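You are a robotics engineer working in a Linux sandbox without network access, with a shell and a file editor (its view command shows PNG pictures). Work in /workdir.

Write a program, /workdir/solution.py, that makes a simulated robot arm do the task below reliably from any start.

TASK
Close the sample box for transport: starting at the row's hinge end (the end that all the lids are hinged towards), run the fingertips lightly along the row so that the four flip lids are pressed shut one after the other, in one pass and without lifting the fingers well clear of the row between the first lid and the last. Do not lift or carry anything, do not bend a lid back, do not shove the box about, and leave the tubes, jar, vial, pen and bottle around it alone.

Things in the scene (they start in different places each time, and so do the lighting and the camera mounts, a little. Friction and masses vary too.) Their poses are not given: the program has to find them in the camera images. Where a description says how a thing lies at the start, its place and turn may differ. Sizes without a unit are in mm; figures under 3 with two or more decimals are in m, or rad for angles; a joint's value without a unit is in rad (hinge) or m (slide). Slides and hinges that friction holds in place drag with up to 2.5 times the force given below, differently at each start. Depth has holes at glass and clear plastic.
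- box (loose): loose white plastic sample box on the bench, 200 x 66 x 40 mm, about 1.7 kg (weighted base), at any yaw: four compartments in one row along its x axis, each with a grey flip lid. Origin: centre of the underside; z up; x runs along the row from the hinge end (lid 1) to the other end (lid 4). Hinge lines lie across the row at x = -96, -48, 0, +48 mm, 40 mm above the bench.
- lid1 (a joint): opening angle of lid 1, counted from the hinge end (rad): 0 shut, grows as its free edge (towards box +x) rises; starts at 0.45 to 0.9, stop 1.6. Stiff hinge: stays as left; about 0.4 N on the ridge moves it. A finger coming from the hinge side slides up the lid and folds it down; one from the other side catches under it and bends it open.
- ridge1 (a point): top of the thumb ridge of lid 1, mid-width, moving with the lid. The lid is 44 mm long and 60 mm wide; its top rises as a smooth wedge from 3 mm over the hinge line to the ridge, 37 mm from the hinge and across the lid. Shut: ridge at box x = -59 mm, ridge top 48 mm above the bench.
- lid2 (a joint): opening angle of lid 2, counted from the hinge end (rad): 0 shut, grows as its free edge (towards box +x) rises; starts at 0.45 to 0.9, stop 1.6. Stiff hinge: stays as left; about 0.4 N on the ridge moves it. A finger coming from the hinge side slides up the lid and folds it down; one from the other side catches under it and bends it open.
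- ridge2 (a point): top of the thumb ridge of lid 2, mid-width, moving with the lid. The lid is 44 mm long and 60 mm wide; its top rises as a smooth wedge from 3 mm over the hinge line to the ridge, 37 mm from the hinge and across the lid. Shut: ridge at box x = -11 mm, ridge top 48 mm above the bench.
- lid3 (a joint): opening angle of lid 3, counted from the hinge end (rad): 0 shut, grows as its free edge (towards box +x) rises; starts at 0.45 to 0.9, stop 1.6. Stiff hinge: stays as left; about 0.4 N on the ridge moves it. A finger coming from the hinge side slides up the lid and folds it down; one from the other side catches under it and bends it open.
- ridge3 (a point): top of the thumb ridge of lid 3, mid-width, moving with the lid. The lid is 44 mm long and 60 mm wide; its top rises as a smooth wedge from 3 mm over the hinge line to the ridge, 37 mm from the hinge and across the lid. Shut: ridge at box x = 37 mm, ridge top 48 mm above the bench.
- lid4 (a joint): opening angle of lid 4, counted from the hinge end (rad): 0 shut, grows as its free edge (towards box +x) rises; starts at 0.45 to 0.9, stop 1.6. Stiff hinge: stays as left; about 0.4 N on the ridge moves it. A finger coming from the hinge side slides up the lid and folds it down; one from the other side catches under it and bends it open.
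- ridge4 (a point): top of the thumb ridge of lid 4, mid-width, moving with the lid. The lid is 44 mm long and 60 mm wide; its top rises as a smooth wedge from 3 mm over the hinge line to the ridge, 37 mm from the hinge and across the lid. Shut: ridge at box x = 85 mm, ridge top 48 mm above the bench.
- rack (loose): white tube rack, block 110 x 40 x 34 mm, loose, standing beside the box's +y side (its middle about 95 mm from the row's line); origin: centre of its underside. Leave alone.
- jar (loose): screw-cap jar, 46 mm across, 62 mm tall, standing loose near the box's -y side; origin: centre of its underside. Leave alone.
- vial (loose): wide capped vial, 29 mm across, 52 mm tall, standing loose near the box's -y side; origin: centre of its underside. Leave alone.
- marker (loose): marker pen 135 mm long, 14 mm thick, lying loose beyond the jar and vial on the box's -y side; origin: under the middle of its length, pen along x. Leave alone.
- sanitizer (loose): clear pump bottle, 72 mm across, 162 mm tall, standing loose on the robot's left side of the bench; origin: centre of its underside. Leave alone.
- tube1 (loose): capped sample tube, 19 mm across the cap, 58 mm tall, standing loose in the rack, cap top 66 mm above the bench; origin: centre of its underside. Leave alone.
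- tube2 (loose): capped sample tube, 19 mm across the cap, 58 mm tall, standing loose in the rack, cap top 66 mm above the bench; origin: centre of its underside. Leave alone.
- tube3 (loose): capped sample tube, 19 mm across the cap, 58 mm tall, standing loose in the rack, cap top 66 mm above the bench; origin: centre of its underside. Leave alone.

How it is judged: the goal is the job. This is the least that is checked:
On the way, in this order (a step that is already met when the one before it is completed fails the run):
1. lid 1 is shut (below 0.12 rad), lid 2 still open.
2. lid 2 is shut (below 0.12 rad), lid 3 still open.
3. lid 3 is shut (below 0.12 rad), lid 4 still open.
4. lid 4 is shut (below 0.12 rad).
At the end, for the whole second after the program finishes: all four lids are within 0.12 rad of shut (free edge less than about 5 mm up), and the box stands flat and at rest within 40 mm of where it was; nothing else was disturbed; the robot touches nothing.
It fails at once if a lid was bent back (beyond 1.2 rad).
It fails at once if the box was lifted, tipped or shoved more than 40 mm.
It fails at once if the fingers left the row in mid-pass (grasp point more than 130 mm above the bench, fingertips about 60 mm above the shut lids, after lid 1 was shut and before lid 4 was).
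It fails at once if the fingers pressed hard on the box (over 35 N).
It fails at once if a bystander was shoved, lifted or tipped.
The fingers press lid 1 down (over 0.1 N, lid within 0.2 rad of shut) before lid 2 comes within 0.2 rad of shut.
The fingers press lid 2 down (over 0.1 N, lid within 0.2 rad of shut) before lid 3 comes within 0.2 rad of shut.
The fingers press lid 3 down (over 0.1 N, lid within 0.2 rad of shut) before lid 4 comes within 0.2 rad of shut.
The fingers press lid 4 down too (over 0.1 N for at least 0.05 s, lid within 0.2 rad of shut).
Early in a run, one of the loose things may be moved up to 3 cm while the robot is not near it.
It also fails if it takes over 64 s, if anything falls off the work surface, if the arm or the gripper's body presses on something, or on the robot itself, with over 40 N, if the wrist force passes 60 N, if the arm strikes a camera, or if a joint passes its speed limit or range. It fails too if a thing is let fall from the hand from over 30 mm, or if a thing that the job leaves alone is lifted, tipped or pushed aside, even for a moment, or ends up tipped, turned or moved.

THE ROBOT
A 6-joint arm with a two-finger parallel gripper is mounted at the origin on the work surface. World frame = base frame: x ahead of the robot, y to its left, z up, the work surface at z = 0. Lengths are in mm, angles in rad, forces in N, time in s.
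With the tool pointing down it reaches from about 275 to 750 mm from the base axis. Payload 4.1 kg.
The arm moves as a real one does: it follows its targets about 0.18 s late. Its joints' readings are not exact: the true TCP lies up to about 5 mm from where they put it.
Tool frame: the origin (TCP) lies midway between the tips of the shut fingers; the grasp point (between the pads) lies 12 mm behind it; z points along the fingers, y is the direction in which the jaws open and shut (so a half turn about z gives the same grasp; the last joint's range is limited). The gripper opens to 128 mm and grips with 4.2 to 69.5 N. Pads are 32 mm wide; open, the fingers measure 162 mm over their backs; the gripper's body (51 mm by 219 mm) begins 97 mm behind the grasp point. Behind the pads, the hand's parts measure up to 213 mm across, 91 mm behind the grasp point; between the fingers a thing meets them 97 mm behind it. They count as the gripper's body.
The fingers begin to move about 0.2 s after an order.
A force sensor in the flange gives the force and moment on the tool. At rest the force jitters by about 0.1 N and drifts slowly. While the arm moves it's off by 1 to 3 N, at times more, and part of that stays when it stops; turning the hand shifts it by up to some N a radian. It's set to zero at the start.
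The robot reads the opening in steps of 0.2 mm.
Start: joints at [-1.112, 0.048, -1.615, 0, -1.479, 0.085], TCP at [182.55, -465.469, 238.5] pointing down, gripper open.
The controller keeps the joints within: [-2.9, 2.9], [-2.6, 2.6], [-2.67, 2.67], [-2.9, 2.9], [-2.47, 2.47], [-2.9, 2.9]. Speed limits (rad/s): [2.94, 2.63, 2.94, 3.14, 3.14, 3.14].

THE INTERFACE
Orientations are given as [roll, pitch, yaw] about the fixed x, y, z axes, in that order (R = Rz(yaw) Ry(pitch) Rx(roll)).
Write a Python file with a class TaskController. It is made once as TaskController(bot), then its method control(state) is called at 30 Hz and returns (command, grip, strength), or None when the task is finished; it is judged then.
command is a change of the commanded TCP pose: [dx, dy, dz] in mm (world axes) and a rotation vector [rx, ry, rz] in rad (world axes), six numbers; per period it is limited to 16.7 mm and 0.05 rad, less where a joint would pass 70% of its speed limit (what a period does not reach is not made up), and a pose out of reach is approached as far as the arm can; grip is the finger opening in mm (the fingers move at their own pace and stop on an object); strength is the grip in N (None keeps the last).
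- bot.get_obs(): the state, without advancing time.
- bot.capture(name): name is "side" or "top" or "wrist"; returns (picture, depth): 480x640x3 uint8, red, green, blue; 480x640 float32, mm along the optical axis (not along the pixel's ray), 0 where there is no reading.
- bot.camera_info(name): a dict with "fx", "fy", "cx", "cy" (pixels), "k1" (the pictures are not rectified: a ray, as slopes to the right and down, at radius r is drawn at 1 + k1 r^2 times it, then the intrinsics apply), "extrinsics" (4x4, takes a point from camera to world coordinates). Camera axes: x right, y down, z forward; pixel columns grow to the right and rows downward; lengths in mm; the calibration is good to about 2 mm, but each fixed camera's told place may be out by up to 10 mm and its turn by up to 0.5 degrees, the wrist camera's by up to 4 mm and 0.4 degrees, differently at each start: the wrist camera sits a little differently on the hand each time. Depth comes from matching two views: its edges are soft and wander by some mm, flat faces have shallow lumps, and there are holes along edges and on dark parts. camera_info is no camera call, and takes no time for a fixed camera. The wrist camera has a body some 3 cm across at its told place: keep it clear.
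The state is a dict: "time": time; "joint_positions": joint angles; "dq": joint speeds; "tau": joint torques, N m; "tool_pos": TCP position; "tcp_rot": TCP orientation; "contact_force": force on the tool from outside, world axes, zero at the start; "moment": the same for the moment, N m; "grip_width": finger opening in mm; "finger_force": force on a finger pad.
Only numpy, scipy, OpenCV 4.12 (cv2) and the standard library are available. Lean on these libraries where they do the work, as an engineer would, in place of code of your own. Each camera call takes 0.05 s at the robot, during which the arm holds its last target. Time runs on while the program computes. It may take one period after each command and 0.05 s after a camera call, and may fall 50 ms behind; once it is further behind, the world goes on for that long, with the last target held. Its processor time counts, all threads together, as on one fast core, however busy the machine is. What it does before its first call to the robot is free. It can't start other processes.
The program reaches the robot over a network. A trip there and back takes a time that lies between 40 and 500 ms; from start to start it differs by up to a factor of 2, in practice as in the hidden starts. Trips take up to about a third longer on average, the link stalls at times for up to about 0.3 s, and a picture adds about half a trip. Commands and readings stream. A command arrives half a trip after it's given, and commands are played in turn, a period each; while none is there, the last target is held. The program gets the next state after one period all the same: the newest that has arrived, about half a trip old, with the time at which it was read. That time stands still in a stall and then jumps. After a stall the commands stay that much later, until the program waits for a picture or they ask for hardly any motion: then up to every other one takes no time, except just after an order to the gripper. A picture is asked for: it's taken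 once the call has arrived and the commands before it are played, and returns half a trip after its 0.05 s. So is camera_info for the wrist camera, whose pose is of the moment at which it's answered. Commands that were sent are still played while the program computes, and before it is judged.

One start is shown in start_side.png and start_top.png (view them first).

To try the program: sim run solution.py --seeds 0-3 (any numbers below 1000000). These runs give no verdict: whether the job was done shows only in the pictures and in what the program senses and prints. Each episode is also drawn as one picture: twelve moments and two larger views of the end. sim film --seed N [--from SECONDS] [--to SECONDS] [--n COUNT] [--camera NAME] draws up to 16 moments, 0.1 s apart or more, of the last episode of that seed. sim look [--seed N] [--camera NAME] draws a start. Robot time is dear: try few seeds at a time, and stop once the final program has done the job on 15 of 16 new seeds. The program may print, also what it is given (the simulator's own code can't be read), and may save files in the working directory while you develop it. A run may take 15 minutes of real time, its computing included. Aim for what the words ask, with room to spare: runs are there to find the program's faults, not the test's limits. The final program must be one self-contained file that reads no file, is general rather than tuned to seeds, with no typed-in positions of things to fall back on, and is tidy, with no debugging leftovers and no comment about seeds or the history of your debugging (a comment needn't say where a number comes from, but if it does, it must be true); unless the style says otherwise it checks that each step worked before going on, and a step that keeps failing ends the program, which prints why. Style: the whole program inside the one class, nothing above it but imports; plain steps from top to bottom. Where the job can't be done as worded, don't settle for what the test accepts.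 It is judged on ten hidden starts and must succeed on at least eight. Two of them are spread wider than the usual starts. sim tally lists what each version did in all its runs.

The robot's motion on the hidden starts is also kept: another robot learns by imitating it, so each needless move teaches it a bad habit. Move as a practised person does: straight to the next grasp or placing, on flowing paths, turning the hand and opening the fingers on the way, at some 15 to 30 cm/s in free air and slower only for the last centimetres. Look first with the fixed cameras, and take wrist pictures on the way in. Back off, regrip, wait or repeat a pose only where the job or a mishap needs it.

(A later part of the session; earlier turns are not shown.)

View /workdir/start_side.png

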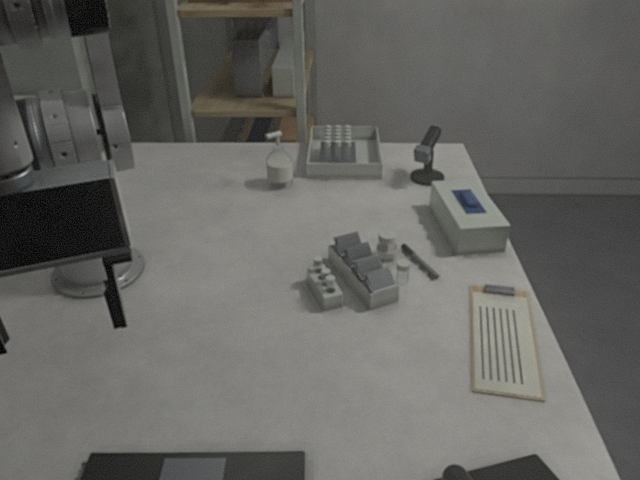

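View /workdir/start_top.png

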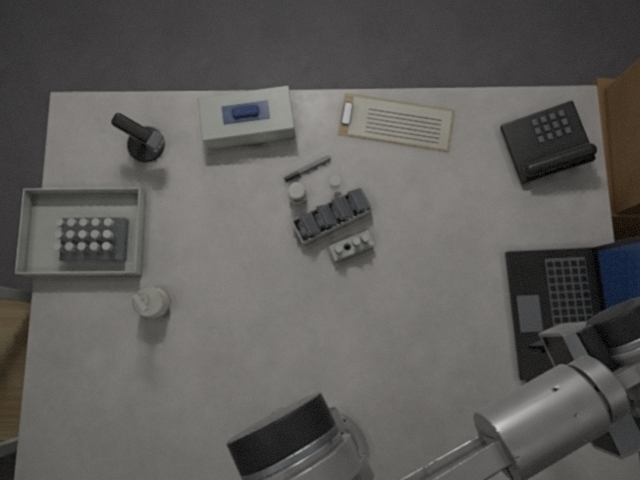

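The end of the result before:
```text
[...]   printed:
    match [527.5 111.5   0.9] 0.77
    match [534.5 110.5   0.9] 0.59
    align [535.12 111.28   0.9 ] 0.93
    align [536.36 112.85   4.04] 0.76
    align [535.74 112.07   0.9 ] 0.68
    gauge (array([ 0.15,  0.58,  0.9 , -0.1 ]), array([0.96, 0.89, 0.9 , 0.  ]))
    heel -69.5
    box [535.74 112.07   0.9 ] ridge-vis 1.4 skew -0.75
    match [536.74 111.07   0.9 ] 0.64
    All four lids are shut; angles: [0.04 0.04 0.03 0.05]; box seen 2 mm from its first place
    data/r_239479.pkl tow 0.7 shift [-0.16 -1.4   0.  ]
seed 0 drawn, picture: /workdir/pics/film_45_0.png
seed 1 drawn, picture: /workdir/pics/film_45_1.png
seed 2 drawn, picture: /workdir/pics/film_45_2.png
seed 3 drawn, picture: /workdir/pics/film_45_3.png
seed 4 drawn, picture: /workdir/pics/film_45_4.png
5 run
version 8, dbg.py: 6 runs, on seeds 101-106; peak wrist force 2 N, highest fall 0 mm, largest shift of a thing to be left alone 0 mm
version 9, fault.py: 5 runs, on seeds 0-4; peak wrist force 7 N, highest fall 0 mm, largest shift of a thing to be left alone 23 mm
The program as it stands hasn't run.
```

```bash
cd /workdir; sim run solution.py --seeds 200-207 | grep -v printed:
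```

```bash
cd /workdir; cat solution.py
```

```text
seed 200: ran (13.12 s, 0.39 s of it while the program computed)
  peaks (forces smoothed over 0.04 s; joint_speed as a share of its limit): {'wrist_N': 2.67, 'joint_speed': 0.22}
    All four lids are shut; angles: [0.05 0.05 0.05 0.05]; box seen 2 mm from its first place
seed 201: ran (12.54 s, 0.27 s of it while the program computed)
  peaks (forces smoothed over 0.04 s; joint_speed as a share of its limit): {'wrist_N': 2.06, 'joint_speed': 0.2}
    All four lids are shut; angles: [0.03 0.03 0.03 0.02]; box seen 2 mm from its first place
seed 202: ran (11.86 s, 0.33 s of it while the program computed)
  peaks (forces smoothed over 0.04 s; joint_speed as a share of its limit): {'wrist_N': 2.74, 'joint_speed': 0.22}
    All four lids are shut; angles: [0.01 0.04 0.04 0.03]; box seen 3 mm from its first place
seed 203: ran (13.57 s, 0.61 s of it while the program computed)
  peaks (forces smoothed over 0.04 s; joint_speed as a share of its limit): {'wrist_N': 2.26, 'joint_speed': 0.23}
    All four lids are shut; angles: [0.03 0.05 0.05 0.05]; box seen 2 mm from its first place
seed 204: ran (12.71 s, 0.4 s of it while the program computed)
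  peaks (forces smoothed over 0.04 s; joint_speed as a share of its limit): {'wrist_N': 1.29, 'joint_speed': 0.22}
    All four lids are shut; angles: [0.04 0.04 0.04 0.04]; box seen 2 mm from its first place
seed 205: ran (13.21 s, 0.46 s of it while the program computed)
  peaks (forces smoothed over 0.04 s; joint_speed as a share of its limit): {'wrist_N': 2.38, 'joint_speed': 0.24}
    All four lids are shut; angles: [0.03 0.03 0.04 0.04]; box seen 2 mm from its first place
seed 206: ran (13.57 s, 0.4 s of it while the program computed)
  peaks (forces smoothed over 0.04 s; joint_speed as a share of its limit): {'wrist_N': 2.16, 'joint_speed': 0.24}
    All four lids are shut; angles: [0.01 0.04 0.03 0.03]; box seen 5 mm from its first place
seed 207: ran (12.2 s, 0.36 s of it while the program computed)
  peaks (forces smoothed over 0.04 s; joint_speed as a share of its limit): {'wrist_N': 2.63, 'joint_speed': 0.24}
    All four lids are shut; angles: [0.04 0.04 0.04 0.03]; box seen 3 mm from its first place
seed 200 drawn, picture: /workdir/pics/film_53_200.png
seed 201 drawn, picture: /workdir/pics/film_53_201.png
seed 202 drawn, picture: /workdir/pics/film_53_202.png
seed 203 drawn, picture: /workdir/pics/film_53_203.png
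seed 204 drawn, picture: /workdir/pics/film_53_204.png
seed 205 drawn, picture: /workdir/pics/film_53_205.png
seed 206 drawn, picture: /workdir/pics/film_53_206.png
seed 207 drawn, picture: /workdir/pics/film_53_207.png
8 run
```

```text
from collections import deque

import cv2
import numpy as np
from scipy.interpolate import BPoly
from scipy.ndimage import uniform_filter1d
from scipy.spatial.transform import Rotation


class TaskController:
    """Shuts the sample box's four lids with one stroke of the closed fingertips.

    Units are mm, rad, N and s. The box's pose is (x, y, yaw). The hand's pose is
    (x, y, z, yaw, lean), where lean swings the fingers from straight down towards
    the row's far end. Leaning raises the flat fingertips' front edge like a ski's:
    it meets each lid well away from the hinge, and the rear edge (the heel) seats it.
    """

    class Failure(Exception):
        """A step did not work; the message says why."""

    # The box, in its own frame.
    BOX_HALF = (100.0, 33.0)
    HINGES_X = (-96.0, -48.0, 0.0, 48.0)
    HINGE_Z = 40.0
    RIDGE = (37.0, 8.0)     # a shut lid's ridge, seen from its hinge
    LID_BASE = 3.0          # height of a lid's top over its hinge line
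    SHUT_ANGLE = 0.12
    GOOD_FIT = 0.65         # share of a lid's points that must lie on its modelled top

    # The stroke, as places along the row.
    VIEW_X, CHECK_X = -100.0, 75.0  # TCP for the pictures before and after
    VIEW_Z = 155.0
    GAUGE_X, END_X = -68.0, 88.0    # heel just short of ridge 1 and just past ridge 4
    HEIGHT_DOUBT = 4.0              # allowance for the wrist camera's error in height
    SKIM = 0.4                      # room over the shut ridges: bearing on them would tow the box

    # The robot.
    DT = 1 / 30
    TIP_HALF = (13.5, 15.5)         # the shut fingertips, along tool x and y
    BODY_HALF = (26.0, 110.0)
    CLEARANCE = 30.0                # room wanted between the hand's body and tall things
    LEAN = 0.2
    FREE_SPEED, STROKE_SPEED, SEAT_SPEED = 280.0, 55.0, 18.0
    ACCELERATION = 700.0
    TURN_SPEED = 1.2
    WRIST_RANGE = 2.5               # usable turn of the hand either side of the arm's bearing
    TOW_FORCE, STOP_FORCE = 2.3, 22.0
    GRIP_FORCE = 30.0
    TRIES = 3

    def __init__(self, bot):
        self.bot = bot
        self.forces = deque(maxlen=20)
        self.steps = self.run()

    def control(self, state):
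        self.state = state
        self.forces.append(state["contact_force"])
        return next(self.steps, None)

    # ---- The job ----

    def run(self):
        self.target = np.r_[self.state["tool_pos"], self.state["tcp_rot"][2], 0]
        self.turn = Rotation.from_euler("z", self.target[3])
        self.wrist_lens = self.bot.camera_info("wrist")
        self.wrist_mount = np.linalg.inv(self.tool_matrix()) @ self.wrist_lens["extrinsics"]
        try:
            self.find_box()
            yield from self.go_to_hinge_end()
            yield from self.slide_onto_first_lid()
            yield from self.gauge_height()
            yield from self.stroke_row()
            self.check_lids()
        except self.Failure as why:
            print("Stopped:", why)
            rise = self.VIEW_Z - self.target[2]
            if rise > 1:
                yield from self.move(self.curve(self.target + [0, 0, rise, 0, 0]), self.FREE_SPEED)

    def find_box(self):
        """Find the box in the top camera; the rack, bulkier than jar and vial, marks its +y side."""
        for _ in range(self.TRIES):
            points, _ = self.look("top")
            self.box, score = self.match_box(points, (500, 0), 550, 7.0, np.arange(0, np.pi, 0.1))
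            if score > 0.45:
                break
        else:
            raise self.Failure("the top camera does not show the box")
        x, y, z = self.to_frame(self.box, points).T
        beside = (abs(x) < 120) & (abs(y) > 50) & (abs(y) < 150) & (z > 22) & (z < 80)
        if np.sign(y[beside]).sum() < 0:
            self.box[2] += np.pi
        self.tall_points = points[(z > 110) & (z < 230) & (np.hypot(x, y) < 320)]

    def go_to_hinge_end(self):
        """Travel there with the jaws shutting and turning along the row, and take a closer look."""
        for _ in range(self.TRIES):
            view = self.on_row(self.VIEW_X, self.VIEW_Z)
            yaws = self.box[2] % np.pi + np.pi * np.arange(-2.5, 2)
            view[3] = min(filter(self.wrist_reaches, yaws), key=lambda yaw: abs(yaw - self.target[3]))
            middle = (self.target + view) / 2
            middle[:2] *= max(1, 400 / np.hypot(*middle[:2]))  # bow out round the robot's base
            if np.abs(view - self.target).max() > 1:
                yield from self.move(self.curve(middle, view), self.FREE_SPEED)
            self.view_yaw = self.target[3]

            points, bench = self.look("wrist")
            if not self.refine_box(points):
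                continue
            box, fit = self.align_with_lids(points, self.box[2])
            reversed_box, reversed_fit = self.align_with_lids(points, self.box[2] + np.pi)
            if fit > max(reversed_fit - 0.04, self.GOOD_FIT):  # a tie goes to the rack's verdict
                self.box, self.first_place = box, box[:2]
                self.bench_z = bench @ np.r_[self.on_row(self.GAUGE_X)[:2], 1]
                return
            if reversed_fit > self.GOOD_FIT:
                self.box = reversed_box
        raise self.Failure("the wrist camera does not confirm the row's hinge end")

    def slide_onto_first_lid(self):
        """Swoop down behind lid 1 and fold it nearly shut, leaning the fingers on the way."""
        yaw = self.clear_yaw()
        length = np.abs([np.cos(yaw - self.box[2]), np.sin(yaw - self.box[2])]) @ self.TIP_HALF
        self.heel_back, heel_down = length * np.cos(self.LEAN), length * np.sin(self.LEAN)
        z = self.bench_z + self.HINGE_Z + self.RIDGE[1] + heel_down + self.HEIGHT_DOUBT
        path = self.curve(self.on_row(-116, z + 15, yaw), self.on_row(-118, z, yaw),
                          self.on_row(self.GAUGE_X + self.heel_back, z, yaw, self.LEAN))
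        yield from self.move(path, np.interp(path[:, 2] - z, [10, 55], [self.STROKE_SPEED, self.FREE_SPEED]))

    def gauge_height(self):
        """Lid 1 now rests against the fingertips, so its angle tells how much lower they must go."""
        for _ in range(self.TRIES):
            points, _ = self.look("wrist")
            self.box, _ = self.align_with_lids(points, self.box[2])
            heel_x = self.to_frame(self.box, self.seen_from)[0] - self.heel_back
            angles, fits = self.measure_lids(points, self.box)
            if fits[:2].min() > self.GOOD_FIT and angles[0] < 0.4 and abs(heel_x - self.GAUGE_X) < 6:
                break
            if self.refine_box(points):  # the box may have moved: follow it
                self.box, _ = self.align_with_lids(points, self.box[2])
                place = self.on_row(self.GAUGE_X + self.heel_back, *self.target[2:])
                yield from self.move(self.curve(place), self.STROKE_SPEED)
        else:
            raise self.Failure("lid 1 is not seen to have folded down under the fingers")
        cos, sin = np.cos(angles[0]), np.sin(angles[0])
        ridge_x, ridge_z = np.array([[cos, -sin], [sin, cos]]) @ self.RIDGE
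        heel_z = ridge_z - (self.HINGES_X[0] + ridge_x - heel_x) * np.tan(self.LEAN)
        self.stroke_z = self.seen_from[2] - (heel_z - self.RIDGE[1]) + self.SKIM

    def stroke_row(self):
        """Run along the ridges and lift away; if the box begins to come along, carry on a little higher."""
        self.sensor_offset = np.median(self.forces, axis=0)
        for _ in range(self.TRIES):
            for pose in self.plan_stroke():
                load = self.load()
                if np.linalg.norm(load) > self.STOP_FORCE:
                    raise self.Failure("the fingers met hard resistance on the row")
                if min(-load[0], load[2]) > self.TOW_FORCE and pose[2] < self.stroke_z + 1:
                    break
                yield self.command(pose)
            else:
                yield from self.settle()
                return
            self.stroke_z += 1.2
            yield from self.move(self.curve(np.r_[self.target[:2], self.stroke_z, self.target[3:]]), self.SEAT_SPEED)
            points, _ = self.look("wrist")
            if self.refine_box(points):
                self.box, _ = self.align_with_lids(points, self.box[2])
            self.forces.extend([self.sensor_offset] * 5)  # forget the readings of the tow
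        raise self.Failure("the fingers keep towing the box")

    def check_lids(self):
        """Confirm in the wrist camera that all lids are shut. The job allows no second pass."""
        for _ in range(self.TRIES):
            points, _ = self.look("wrist")
            seen = self.refine_box(points)
            angles, fits = self.measure_lids(points, self.box)
            if seen and fits.min() > self.GOOD_FIT and angles.max() < self.SHUT_ANGLE:
                shift = np.linalg.norm(self.box[:2] - self.first_place)
                print(f"All four lids are shut; angles: {angles.round(2)}; box seen {shift:.0f} mm from its first place")
                return
        raise self.Failure(f"the lids are not all seen to be shut; angles: {angles.round(2)}")

    # ---- Seeing and feeling ----

    def look(self, camera):
        """Points (x, y, height over the bench) and the bench's plane, z = plane @ (x, y, 1)."""
        _, depth = self.bot.capture(camera)
        if camera == "wrist":
            tool = self.tool_matrix()
            self.seen_from = tool[:3, 3]
            points = self.unproject(depth, self.wrist_lens, self.wrist_mount, stride=2)
            # The shut fingers are centred on the tool axis, which shows the camera's sideways error.
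            fingers = points[(abs(points - [0, 0, -48]) < [25, 40, 22]).all(1)]
            if len(fingers) > 100:
                points[:, 1] -= np.percentile(fingers[:, 1], [5, 95]).mean()
            on_fingers = (abs(points[:, :2]) < np.add(self.TIP_HALF, 7)).all(1) & (points[:, 2] < 10)
            points = points[~on_fingers] @ tool[:3, :3].T + tool[:3, 3]
        else:
            lens = self.bot.camera_info(camera)
            points = self.unproject(depth, lens, lens["extrinsics"], stride=1)
        plane = self.fit_bench(points)
        points[:, 2] -= points[:, :2] @ plane[:2] + plane[2]
        return points, plane

    @staticmethod
    def unproject(depth, lens, matrix, stride):
        rows, cols = stride * np.array(np.nonzero(depth[::stride, ::stride]))
        rays = drawn = np.array([(cols - lens["cx"]) / lens["fx"], (rows - lens["cy"]) / lens["fy"]])
        for _ in range(4):
            rays = drawn / (1 + lens["k1"] * (rays ** 2).sum(0))
        return (matrix[:3, :3] @ (np.vstack([rays, np.ones(len(rows))]) * depth[rows, cols])).T + matrix[:3, 3]

    def fit_bench(self, points):
        """Least-median plane through the low points, so that thin things on the bench do not tilt it."""
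        low = points[abs(points[:, 2]) < 35]
        if len(low) < 2000:
            raise self.Failure("the camera does not show the bench")
        low = low[::len(low) // 2000]
        places, heights = np.c_[low[:, :2], np.ones(len(low))], low[:, 2]
        picks = np.random.default_rng(0).integers(len(low), size=(100, 4))
        planes = (np.linalg.pinv(places[picks]) @ heights[picks, None])[..., 0]
        plane = planes[np.median(abs(planes @ places.T - heights), axis=1).argmin()]
        for _ in range(3):
            miss = abs(places @ plane - heights)
            flat = miss <= 3 * np.median(miss)
            plane = np.linalg.lstsq(places[flat], heights[flat], rcond=None)[0]
        return plane

    def match_box(self, points, centre, reach, cell, yaws):
        """Pose and score (at most 1) of the best box-sized raised patch with bare bench around it."""
        n = int(2 * reach / cell)
        corner = np.asarray(centre) - reach
        cells = np.floor((points[:, :2] - corner) / cell).astype(int)
        keep = ((cells >= 0) & (cells < n)).all(1) & (abs(points[:, 2]) < 100)
        index = cells[keep] @ [n, 1]
        votes = np.bincount(index, np.clip((points[keep, 2] - 24) / 8, -1, 1), n * n)
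        raised = np.float32(votes / np.maximum(np.bincount(index, minlength=n * n), 1)).reshape(n, n)

        k = int(124 / cell)
        grid = cell * np.dstack(np.mgrid[-k:k + 1, -k:k + 1, :1])
        matches = []
        for yaw in yaws:
            outside = (abs(self.to_frame((0, 0, yaw), grid)[..., :2]) - self.BOX_HALF).max(-1)
            body = np.clip(0.5 - outside / cell, 0, 1)
            rim = np.clip(0.5 - (outside - 12) / cell, 0, 1) - body
            template = np.float32(body / body.sum() - rim / rim.sum()) / 2
            _, score, _, (j, i) = cv2.minMaxLoc(cv2.filter2D(raised, -1, template, borderType=cv2.BORDER_CONSTANT))
            matches.append((np.r_[corner + cell * np.array([i + 0.5, j + 0.5]), yaw], score))
        return max(matches, key=lambda match: match[1])

    def refine_box(self, points):
        """Update the box's pose from a close view; False if the box is not in it."""
        box, score = self.match_box(points, self.box[:2], 180, 2.0, self.box[2] + np.linspace(-0.3, 0.3, 25))
        if score < 0.3:
            return False
        self.box = box
        return True

    def align_with_lids(self, points, yaw):
        """The box at this yaw, shifted along the row to where the sloping lids fit best, and that fit."""
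        row = points[(abs(self.to_frame(self.box, points)[:, :2]) < np.add(self.BOX_HALF, [15, 0])).all(1)][::3]
        boxes = [np.r_[self.on_row(shift)[:2], yaw] for shift in range(-14, 15)]
        fits = [self.measure_lids(row, box)[1].mean() for box in boxes]
        return boxes[np.argmax(fits)], max(fits)

    def measure_lids(self, points, box):
        """Each lid's best-fitting angle, and the share of its points which that angle explains."""
        x, y, z = self.to_frame(box, points).T
        middle = (abs(y) < 23) & (z > 30)
        x, z = x[middle], z[middle] - self.HINGE_Z
        trials = np.arange(-0.1, 1.3, 0.01)
        cos, sin = np.cos(trials)[:, None], np.sin(trials)[:, None]
        angles, fits = [], []
        for hinge in self.HINGES_X:
            radius = np.hypot(x - hinge, z)
            near = (x > hinge) & (radius > 10) & (radius < 36)
            along = (x[near] - hinge) * cos + z[near] * sin
            above = z[near] * cos - (x[near] - hinge) * sin
            miss = above - self.LID_BASE - (self.RIDGE[1] - self.LID_BASE) * along / self.RIDGE[0]
            fit = np.exp(-(miss / 3) ** 2).sum(1) / max(near.sum(), 1)
            angles.append(trials[fit.argmax()])
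            fits.append(fit.max())
        return np.array(angles), np.array(fits)

    def load(self):
        """Force on the fingers along the box's axes, without the sensor's offset or brief spikes."""
        force = np.median(list(self.forces)[-5:], axis=0) - self.sensor_offset
        return self.to_frame((0, 0, self.box[2]), force)

    # ---- Geometry ----

    def tool_matrix(self):
        state = self.bot.get_obs()
        matrix = np.eye(4)
        matrix[:3, :3] = Rotation.from_euler("xyz", state["tcp_rot"]).as_matrix()
        matrix[:3, 3] = state["tool_pos"]
        return matrix

    @staticmethod
    def to_frame(frame, points):
        """World points in a frame (x, y, yaw) that lies on the bench."""
        return (points - np.r_[frame[:2], 0]) @ Rotation.from_euler("z", frame[2]).as_matrix()

    def on_row(self, x, z=0.0, yaw=0.0, lean=0.0):
        """The hand's pose over the row's centre line, x along the box."""
        return np.array([self.box[0] + x * np.cos(self.box[2]), self.box[1] + x * np.sin(self.box[2]), z, yaw, lean])

    def wrist_reaches(self, yaw):
        return abs(yaw - np.arctan2(self.box[1], self.box[0])) < self.WRIST_RANGE

    def clear_yaw(self):
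        """The least turn of the hand that keeps its long body clear of tall things during the stroke."""
        def clearance(yaw):
            frames = [np.r_[self.on_row(x)[:2], yaw] for x in np.linspace(-110, 95, 9)]
            points = np.vstack([self.to_frame(frame, self.tall_points) for frame in frames])
            return (abs(points[:, :2]) - self.BODY_HALF).max(1).min(initial=self.CLEARANCE)

        yaws = [self.view_yaw + turn for turn in sorted(np.linspace(-1.5, 1.5, 13), key=abs)]
        return max(filter(self.wrist_reaches, yaws), key=clearance)

    # ---- Moving ----

    def plan_stroke(self):
        """Poses that sink to the stroke's height, run to the row's end and rise to the checking view."""
        z, yaw = self.stroke_z, self.target[3]
        last = self.END_X + self.heel_back
        first = min(self.to_frame(self.box, self.target[:3])[0], last - 10)
        sink = self.curve(self.on_row(first + 1, z, yaw, self.LEAN), self.on_row(first + 8, z, yaw, self.LEAN))
        leave = self.curve(self.on_row(last + 6, z, yaw, self.LEAN), self.on_row(last + 4, z + 30, yaw, self.LEAN),
                           self.on_row(self.CHECK_X, self.VIEW_Z, self.view_yaw),
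                           start=self.on_row(last, z, yaw, self.LEAN))
        run = np.linspace(sink[-1], leave[0], 200)[1:-1]
        speed = np.r_[np.full(len(sink), self.SEAT_SPEED), np.full(len(run), self.STROKE_SPEED),
                      np.interp(leave[:, 2] - z, [2, 50], [self.STROKE_SPEED, self.FREE_SPEED])]
        return self.schedule(np.vstack([sink, run, leave]), speed)

    def curve(self, *controls, start=None):
        """Hand poses along a Bezier curve, by default from the present target."""
        controls = np.array([self.target if start is None else start, *controls])
        return BPoly(controls[:, None], [0, 1])(np.linspace(0, 1, 200))

    def schedule(self, path, speed):
        """One pose per period along a path, from rest to rest within the given speeds."""
        legs = np.diff(path, axis=0)
        legs = np.maximum(np.linalg.norm(legs[:, :3], axis=1),
                          np.linalg.norm(legs[:, 3:], axis=1) * self.FREE_SPEED / self.TURN_SPEED)
        gone = np.r_[0, np.cumsum(legs)]
        speed = np.clip(np.sqrt(2 * self.ACCELERATION * np.minimum(gone, gone[-1] - gone)), 1, speed)
        times = np.r_[0, np.cumsum(2 * legs / (speed[1:] + speed[:-1]))]
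        ticks = np.arange(-1, times[-1] / self.DT + 3) * self.DT
        poses = np.column_stack([np.interp(ticks, times, column) for column in path.T])
        return uniform_filter1d(poses, 5, axis=0, mode="nearest")

    def move(self, path, speed):
        for pose in self.schedule(path, speed):
            yield self.command(pose)
        yield from self.settle()

    def settle(self):
        """Let the lagging arm catch up."""
        for _ in range(5):
            yield self.command(self.target)

    def command(self, pose):
        lean_axis = np.array([np.sin(self.box[2]), -np.cos(self.box[2]), 0])
        turn = Rotation.from_rotvec(pose[4] * lean_axis) * Rotation.from_euler("z", pose[3])
        change = np.r_[pose[:3] - self.target[:3], (turn * self.turn.inv()).as_rotvec()]
        self.target, self.turn = pose, turn
        return change, 0.0, self.GRIP_FORCE
```

```bash
cd /workdir; sim run solution.py --seeds 208-215 | grep -v -e printed: -e drawn; sim tally
```

```bash
cd /workdir; sim film --seed 205 --from 5.3 --to 11.6 --n 16 --camera wrist
```

```text
seed 208: ran (13.12 s, 0.37 s of it while the program computed)
  peaks (forces smoothed over 0.04 s; joint_speed as a share of its limit): {'wrist_N': 2.73, 'joint_speed': 0.21}
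    All four lids are shut; angles: [0.04 0.06 0.05 0.05]; box seen 5 mm from its first place
seed 209: ran (12.62 s, 0.39 s of it while the program computed)
  peaks (forces smoothed over 0.04 s; joint_speed as a share of its limit): {'wrist_N': 2.3, 'joint_speed': 0.31}
    All four lids are shut; angles: [0.02 0.02 0.02 0.02]; box seen 3 mm from its first place
seed 210: ran (13.33 s, 0.45 s of it while the program computed)
  peaks (forces smoothed over 0.04 s; joint_speed as a share of its limit): {'wrist_N': 2.45, 'joint_speed': 0.29}
    All four lids are shut; angles: [0.02 0.04 0.04 0.03]; box seen 2 mm from its first place
seed 211: ran (12.21 s, 0.4 s of it while the program computed)
  peaks (forces smoothed over 0.04 s; joint_speed as a share of its limit): {'wrist_N': 2.11, 'joint_speed': 0.24}
    All four lids are shut; angles: [0.04 0.04 0.03 0.04]; box seen 2 mm from its first place
seed 212: ran (13.32 s, 0.32 s of it while the program computed)
  peaks (forces smoothed over 0.04 s; joint_speed as a share of its limit): {'wrist_N': 2.58, 'joint_speed': 0.26}
    All four lids are shut; angles: [0.03 0.03 0.03 0.04]; box seen 4 mm from its first place
seed 213: ran (12.62 s, 0.43 s of it while the program computed)
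  peaks (forces smoothed over 0.04 s; joint_speed as a share of its limit): {'wrist_N': 2.07, 'joint_speed': 0.2}
    All four lids are shut; angles: [0.01 0.04 0.03 0.03]; box seen 4 mm from its first place
seed 214: ran (12.73 s, 0.4 s of it while the program computed)
  peaks (forces smoothed over 0.04 s; joint_speed as a share of its limit): {'wrist_N': 1.96, 'joint_speed': 0.24}
    All four lids are shut; angles: [0.06 0.07 0.07 0.06]; box seen 1 mm from its first place
seed 215: ran (13.38 s, 0.36 s of it while the program computed)
  peaks (forces smoothed over 0.04 s; joint_speed as a share of its limit): {'wrist_N': 1.86, 'joint_speed': 0.22}
    All four lids are shut; angles: [0.02 0.05 0.05 0.04]; box seen 3 mm from its first place
8 run
version 1, grab.py: 6 runs, on seeds 0-5; peak wrist force 0 N, highest fall 0 mm, largest shift of a thing to be left alone 0 mm
version 2, dbg.py: 2 runs, on seeds 0-1; peak wrist force 13 N, highest fall 0 mm, largest shift of a thing to be left alone 0 mm
version 3, dbg.py: 5 runs, on seeds 1-5; peak wrist force 20 N, highest fall 0 mm, largest shift of a thing to be left alone 11 mm
version 4, dbg.py: 4 runs, on seeds 1-4; peak wrist force 3 N, highest fall 0 mm, largest shift of a thing to be left alone 0 mm
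version 5, fault.py: 6 runs, on seeds 0-5; peak wrist force 5 N, highest fall 0 mm, largest shift of a thing to be left alone 0 mm
version 6, solution.py: 8 runs, on seeds 100-107; peak wrist force 9 N, highest fall 0 mm, largest shift of a thing to be left alone 144 mm
version 7, dbg.py: 3 runs, on seeds 103-104,106; peak wrist force 9 N, highest fall 0 mm, largest shift of a thing to be left alone 144 mm
version 8, dbg.py: 6 runs, on seeds 101-106; peak wrist force 2 N, highest fall 0 mm, largest shift of a thing to be left alone 0 mm
version 9, fault.py: 5 runs, on seeds 0-4; peak wrist force 7 N, highest fall 0 mm, largest shift of a thing to be left alone 23 mm
version 10, solution.py as it stands: 16 runs, on seeds 200-215; peak wrist force 3 N, highest fall 0 mm, largest shift of a thing to be left alone 0 mm
```

```text
picture: /workdir/pics/part_0_205.png
```

View /workdir/pics/part_0_205.png

View /workdir/pics/film_53_202.png

```bash
cd /workdir; mkdir -p dev; mv an.py dbg.py ed*.py fault.py grab.py plot.py prof.py t1.py t2.py v?.py viz.py tail.txt o.txt v.png w.png data dev/; ls
```

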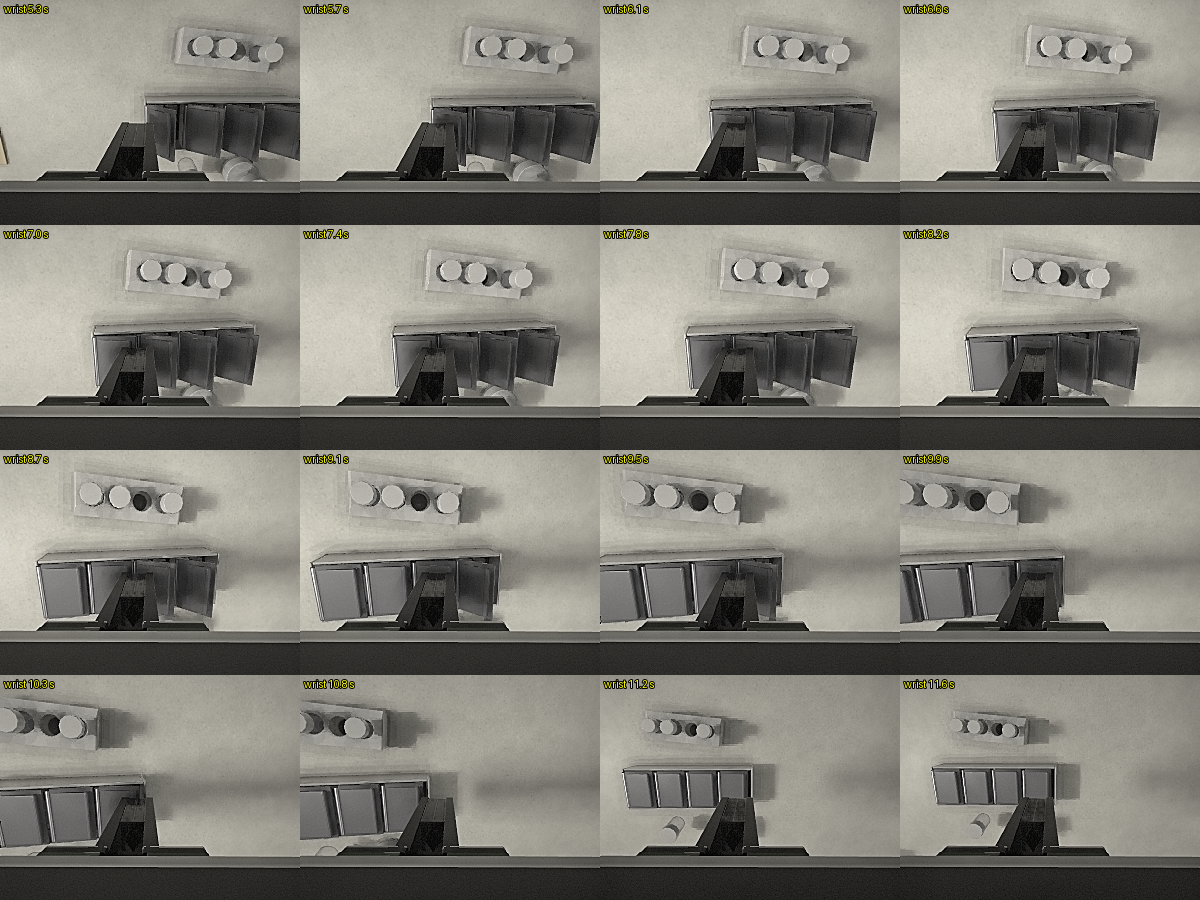

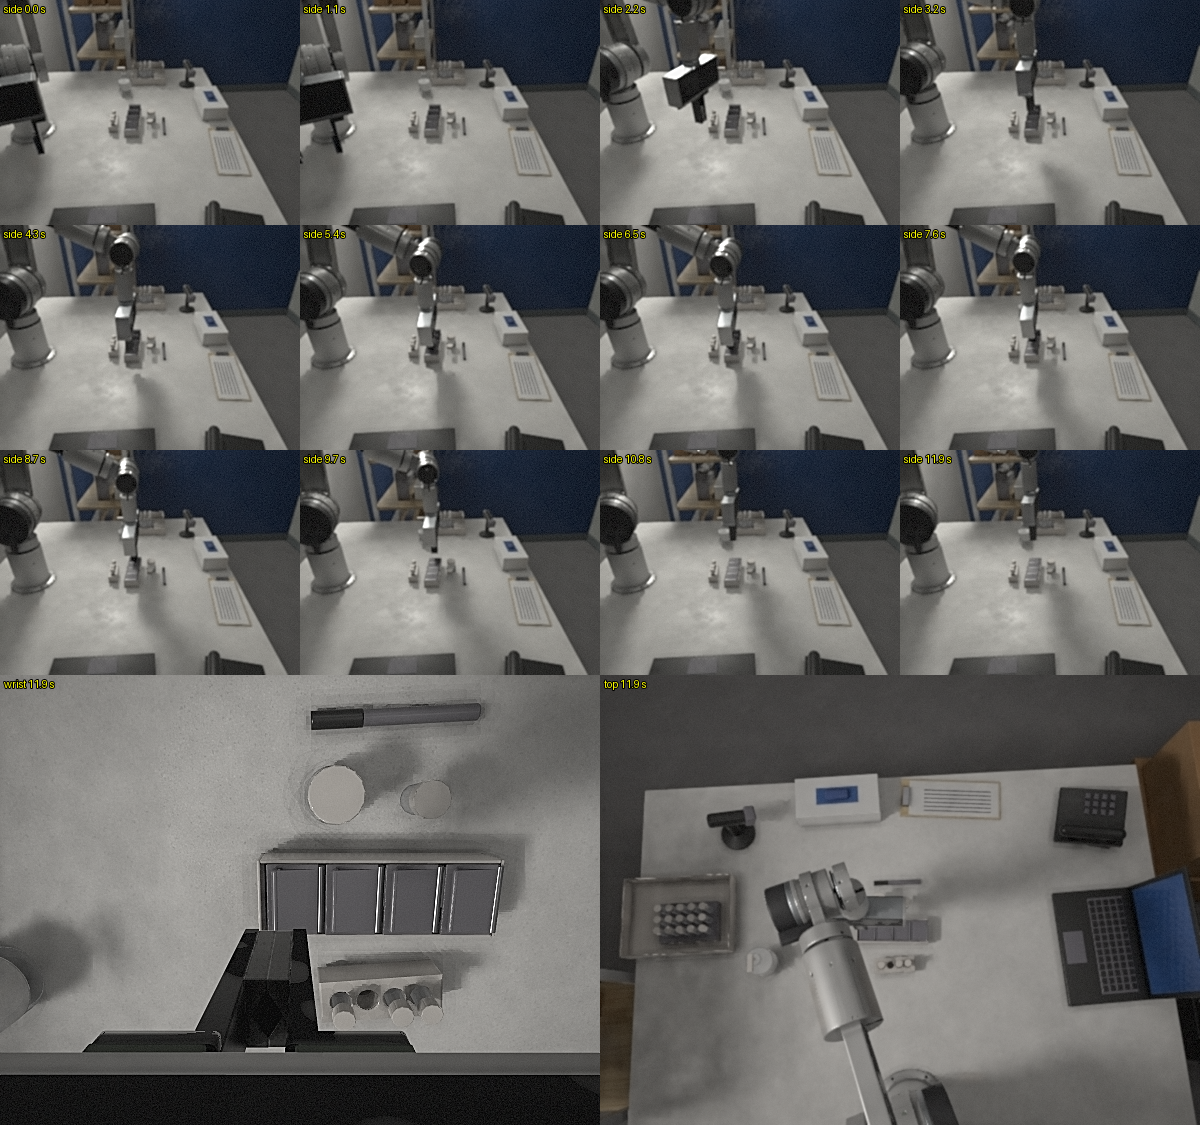

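```text
dev
pics
solution.py
start_side.png
start_top.png
```

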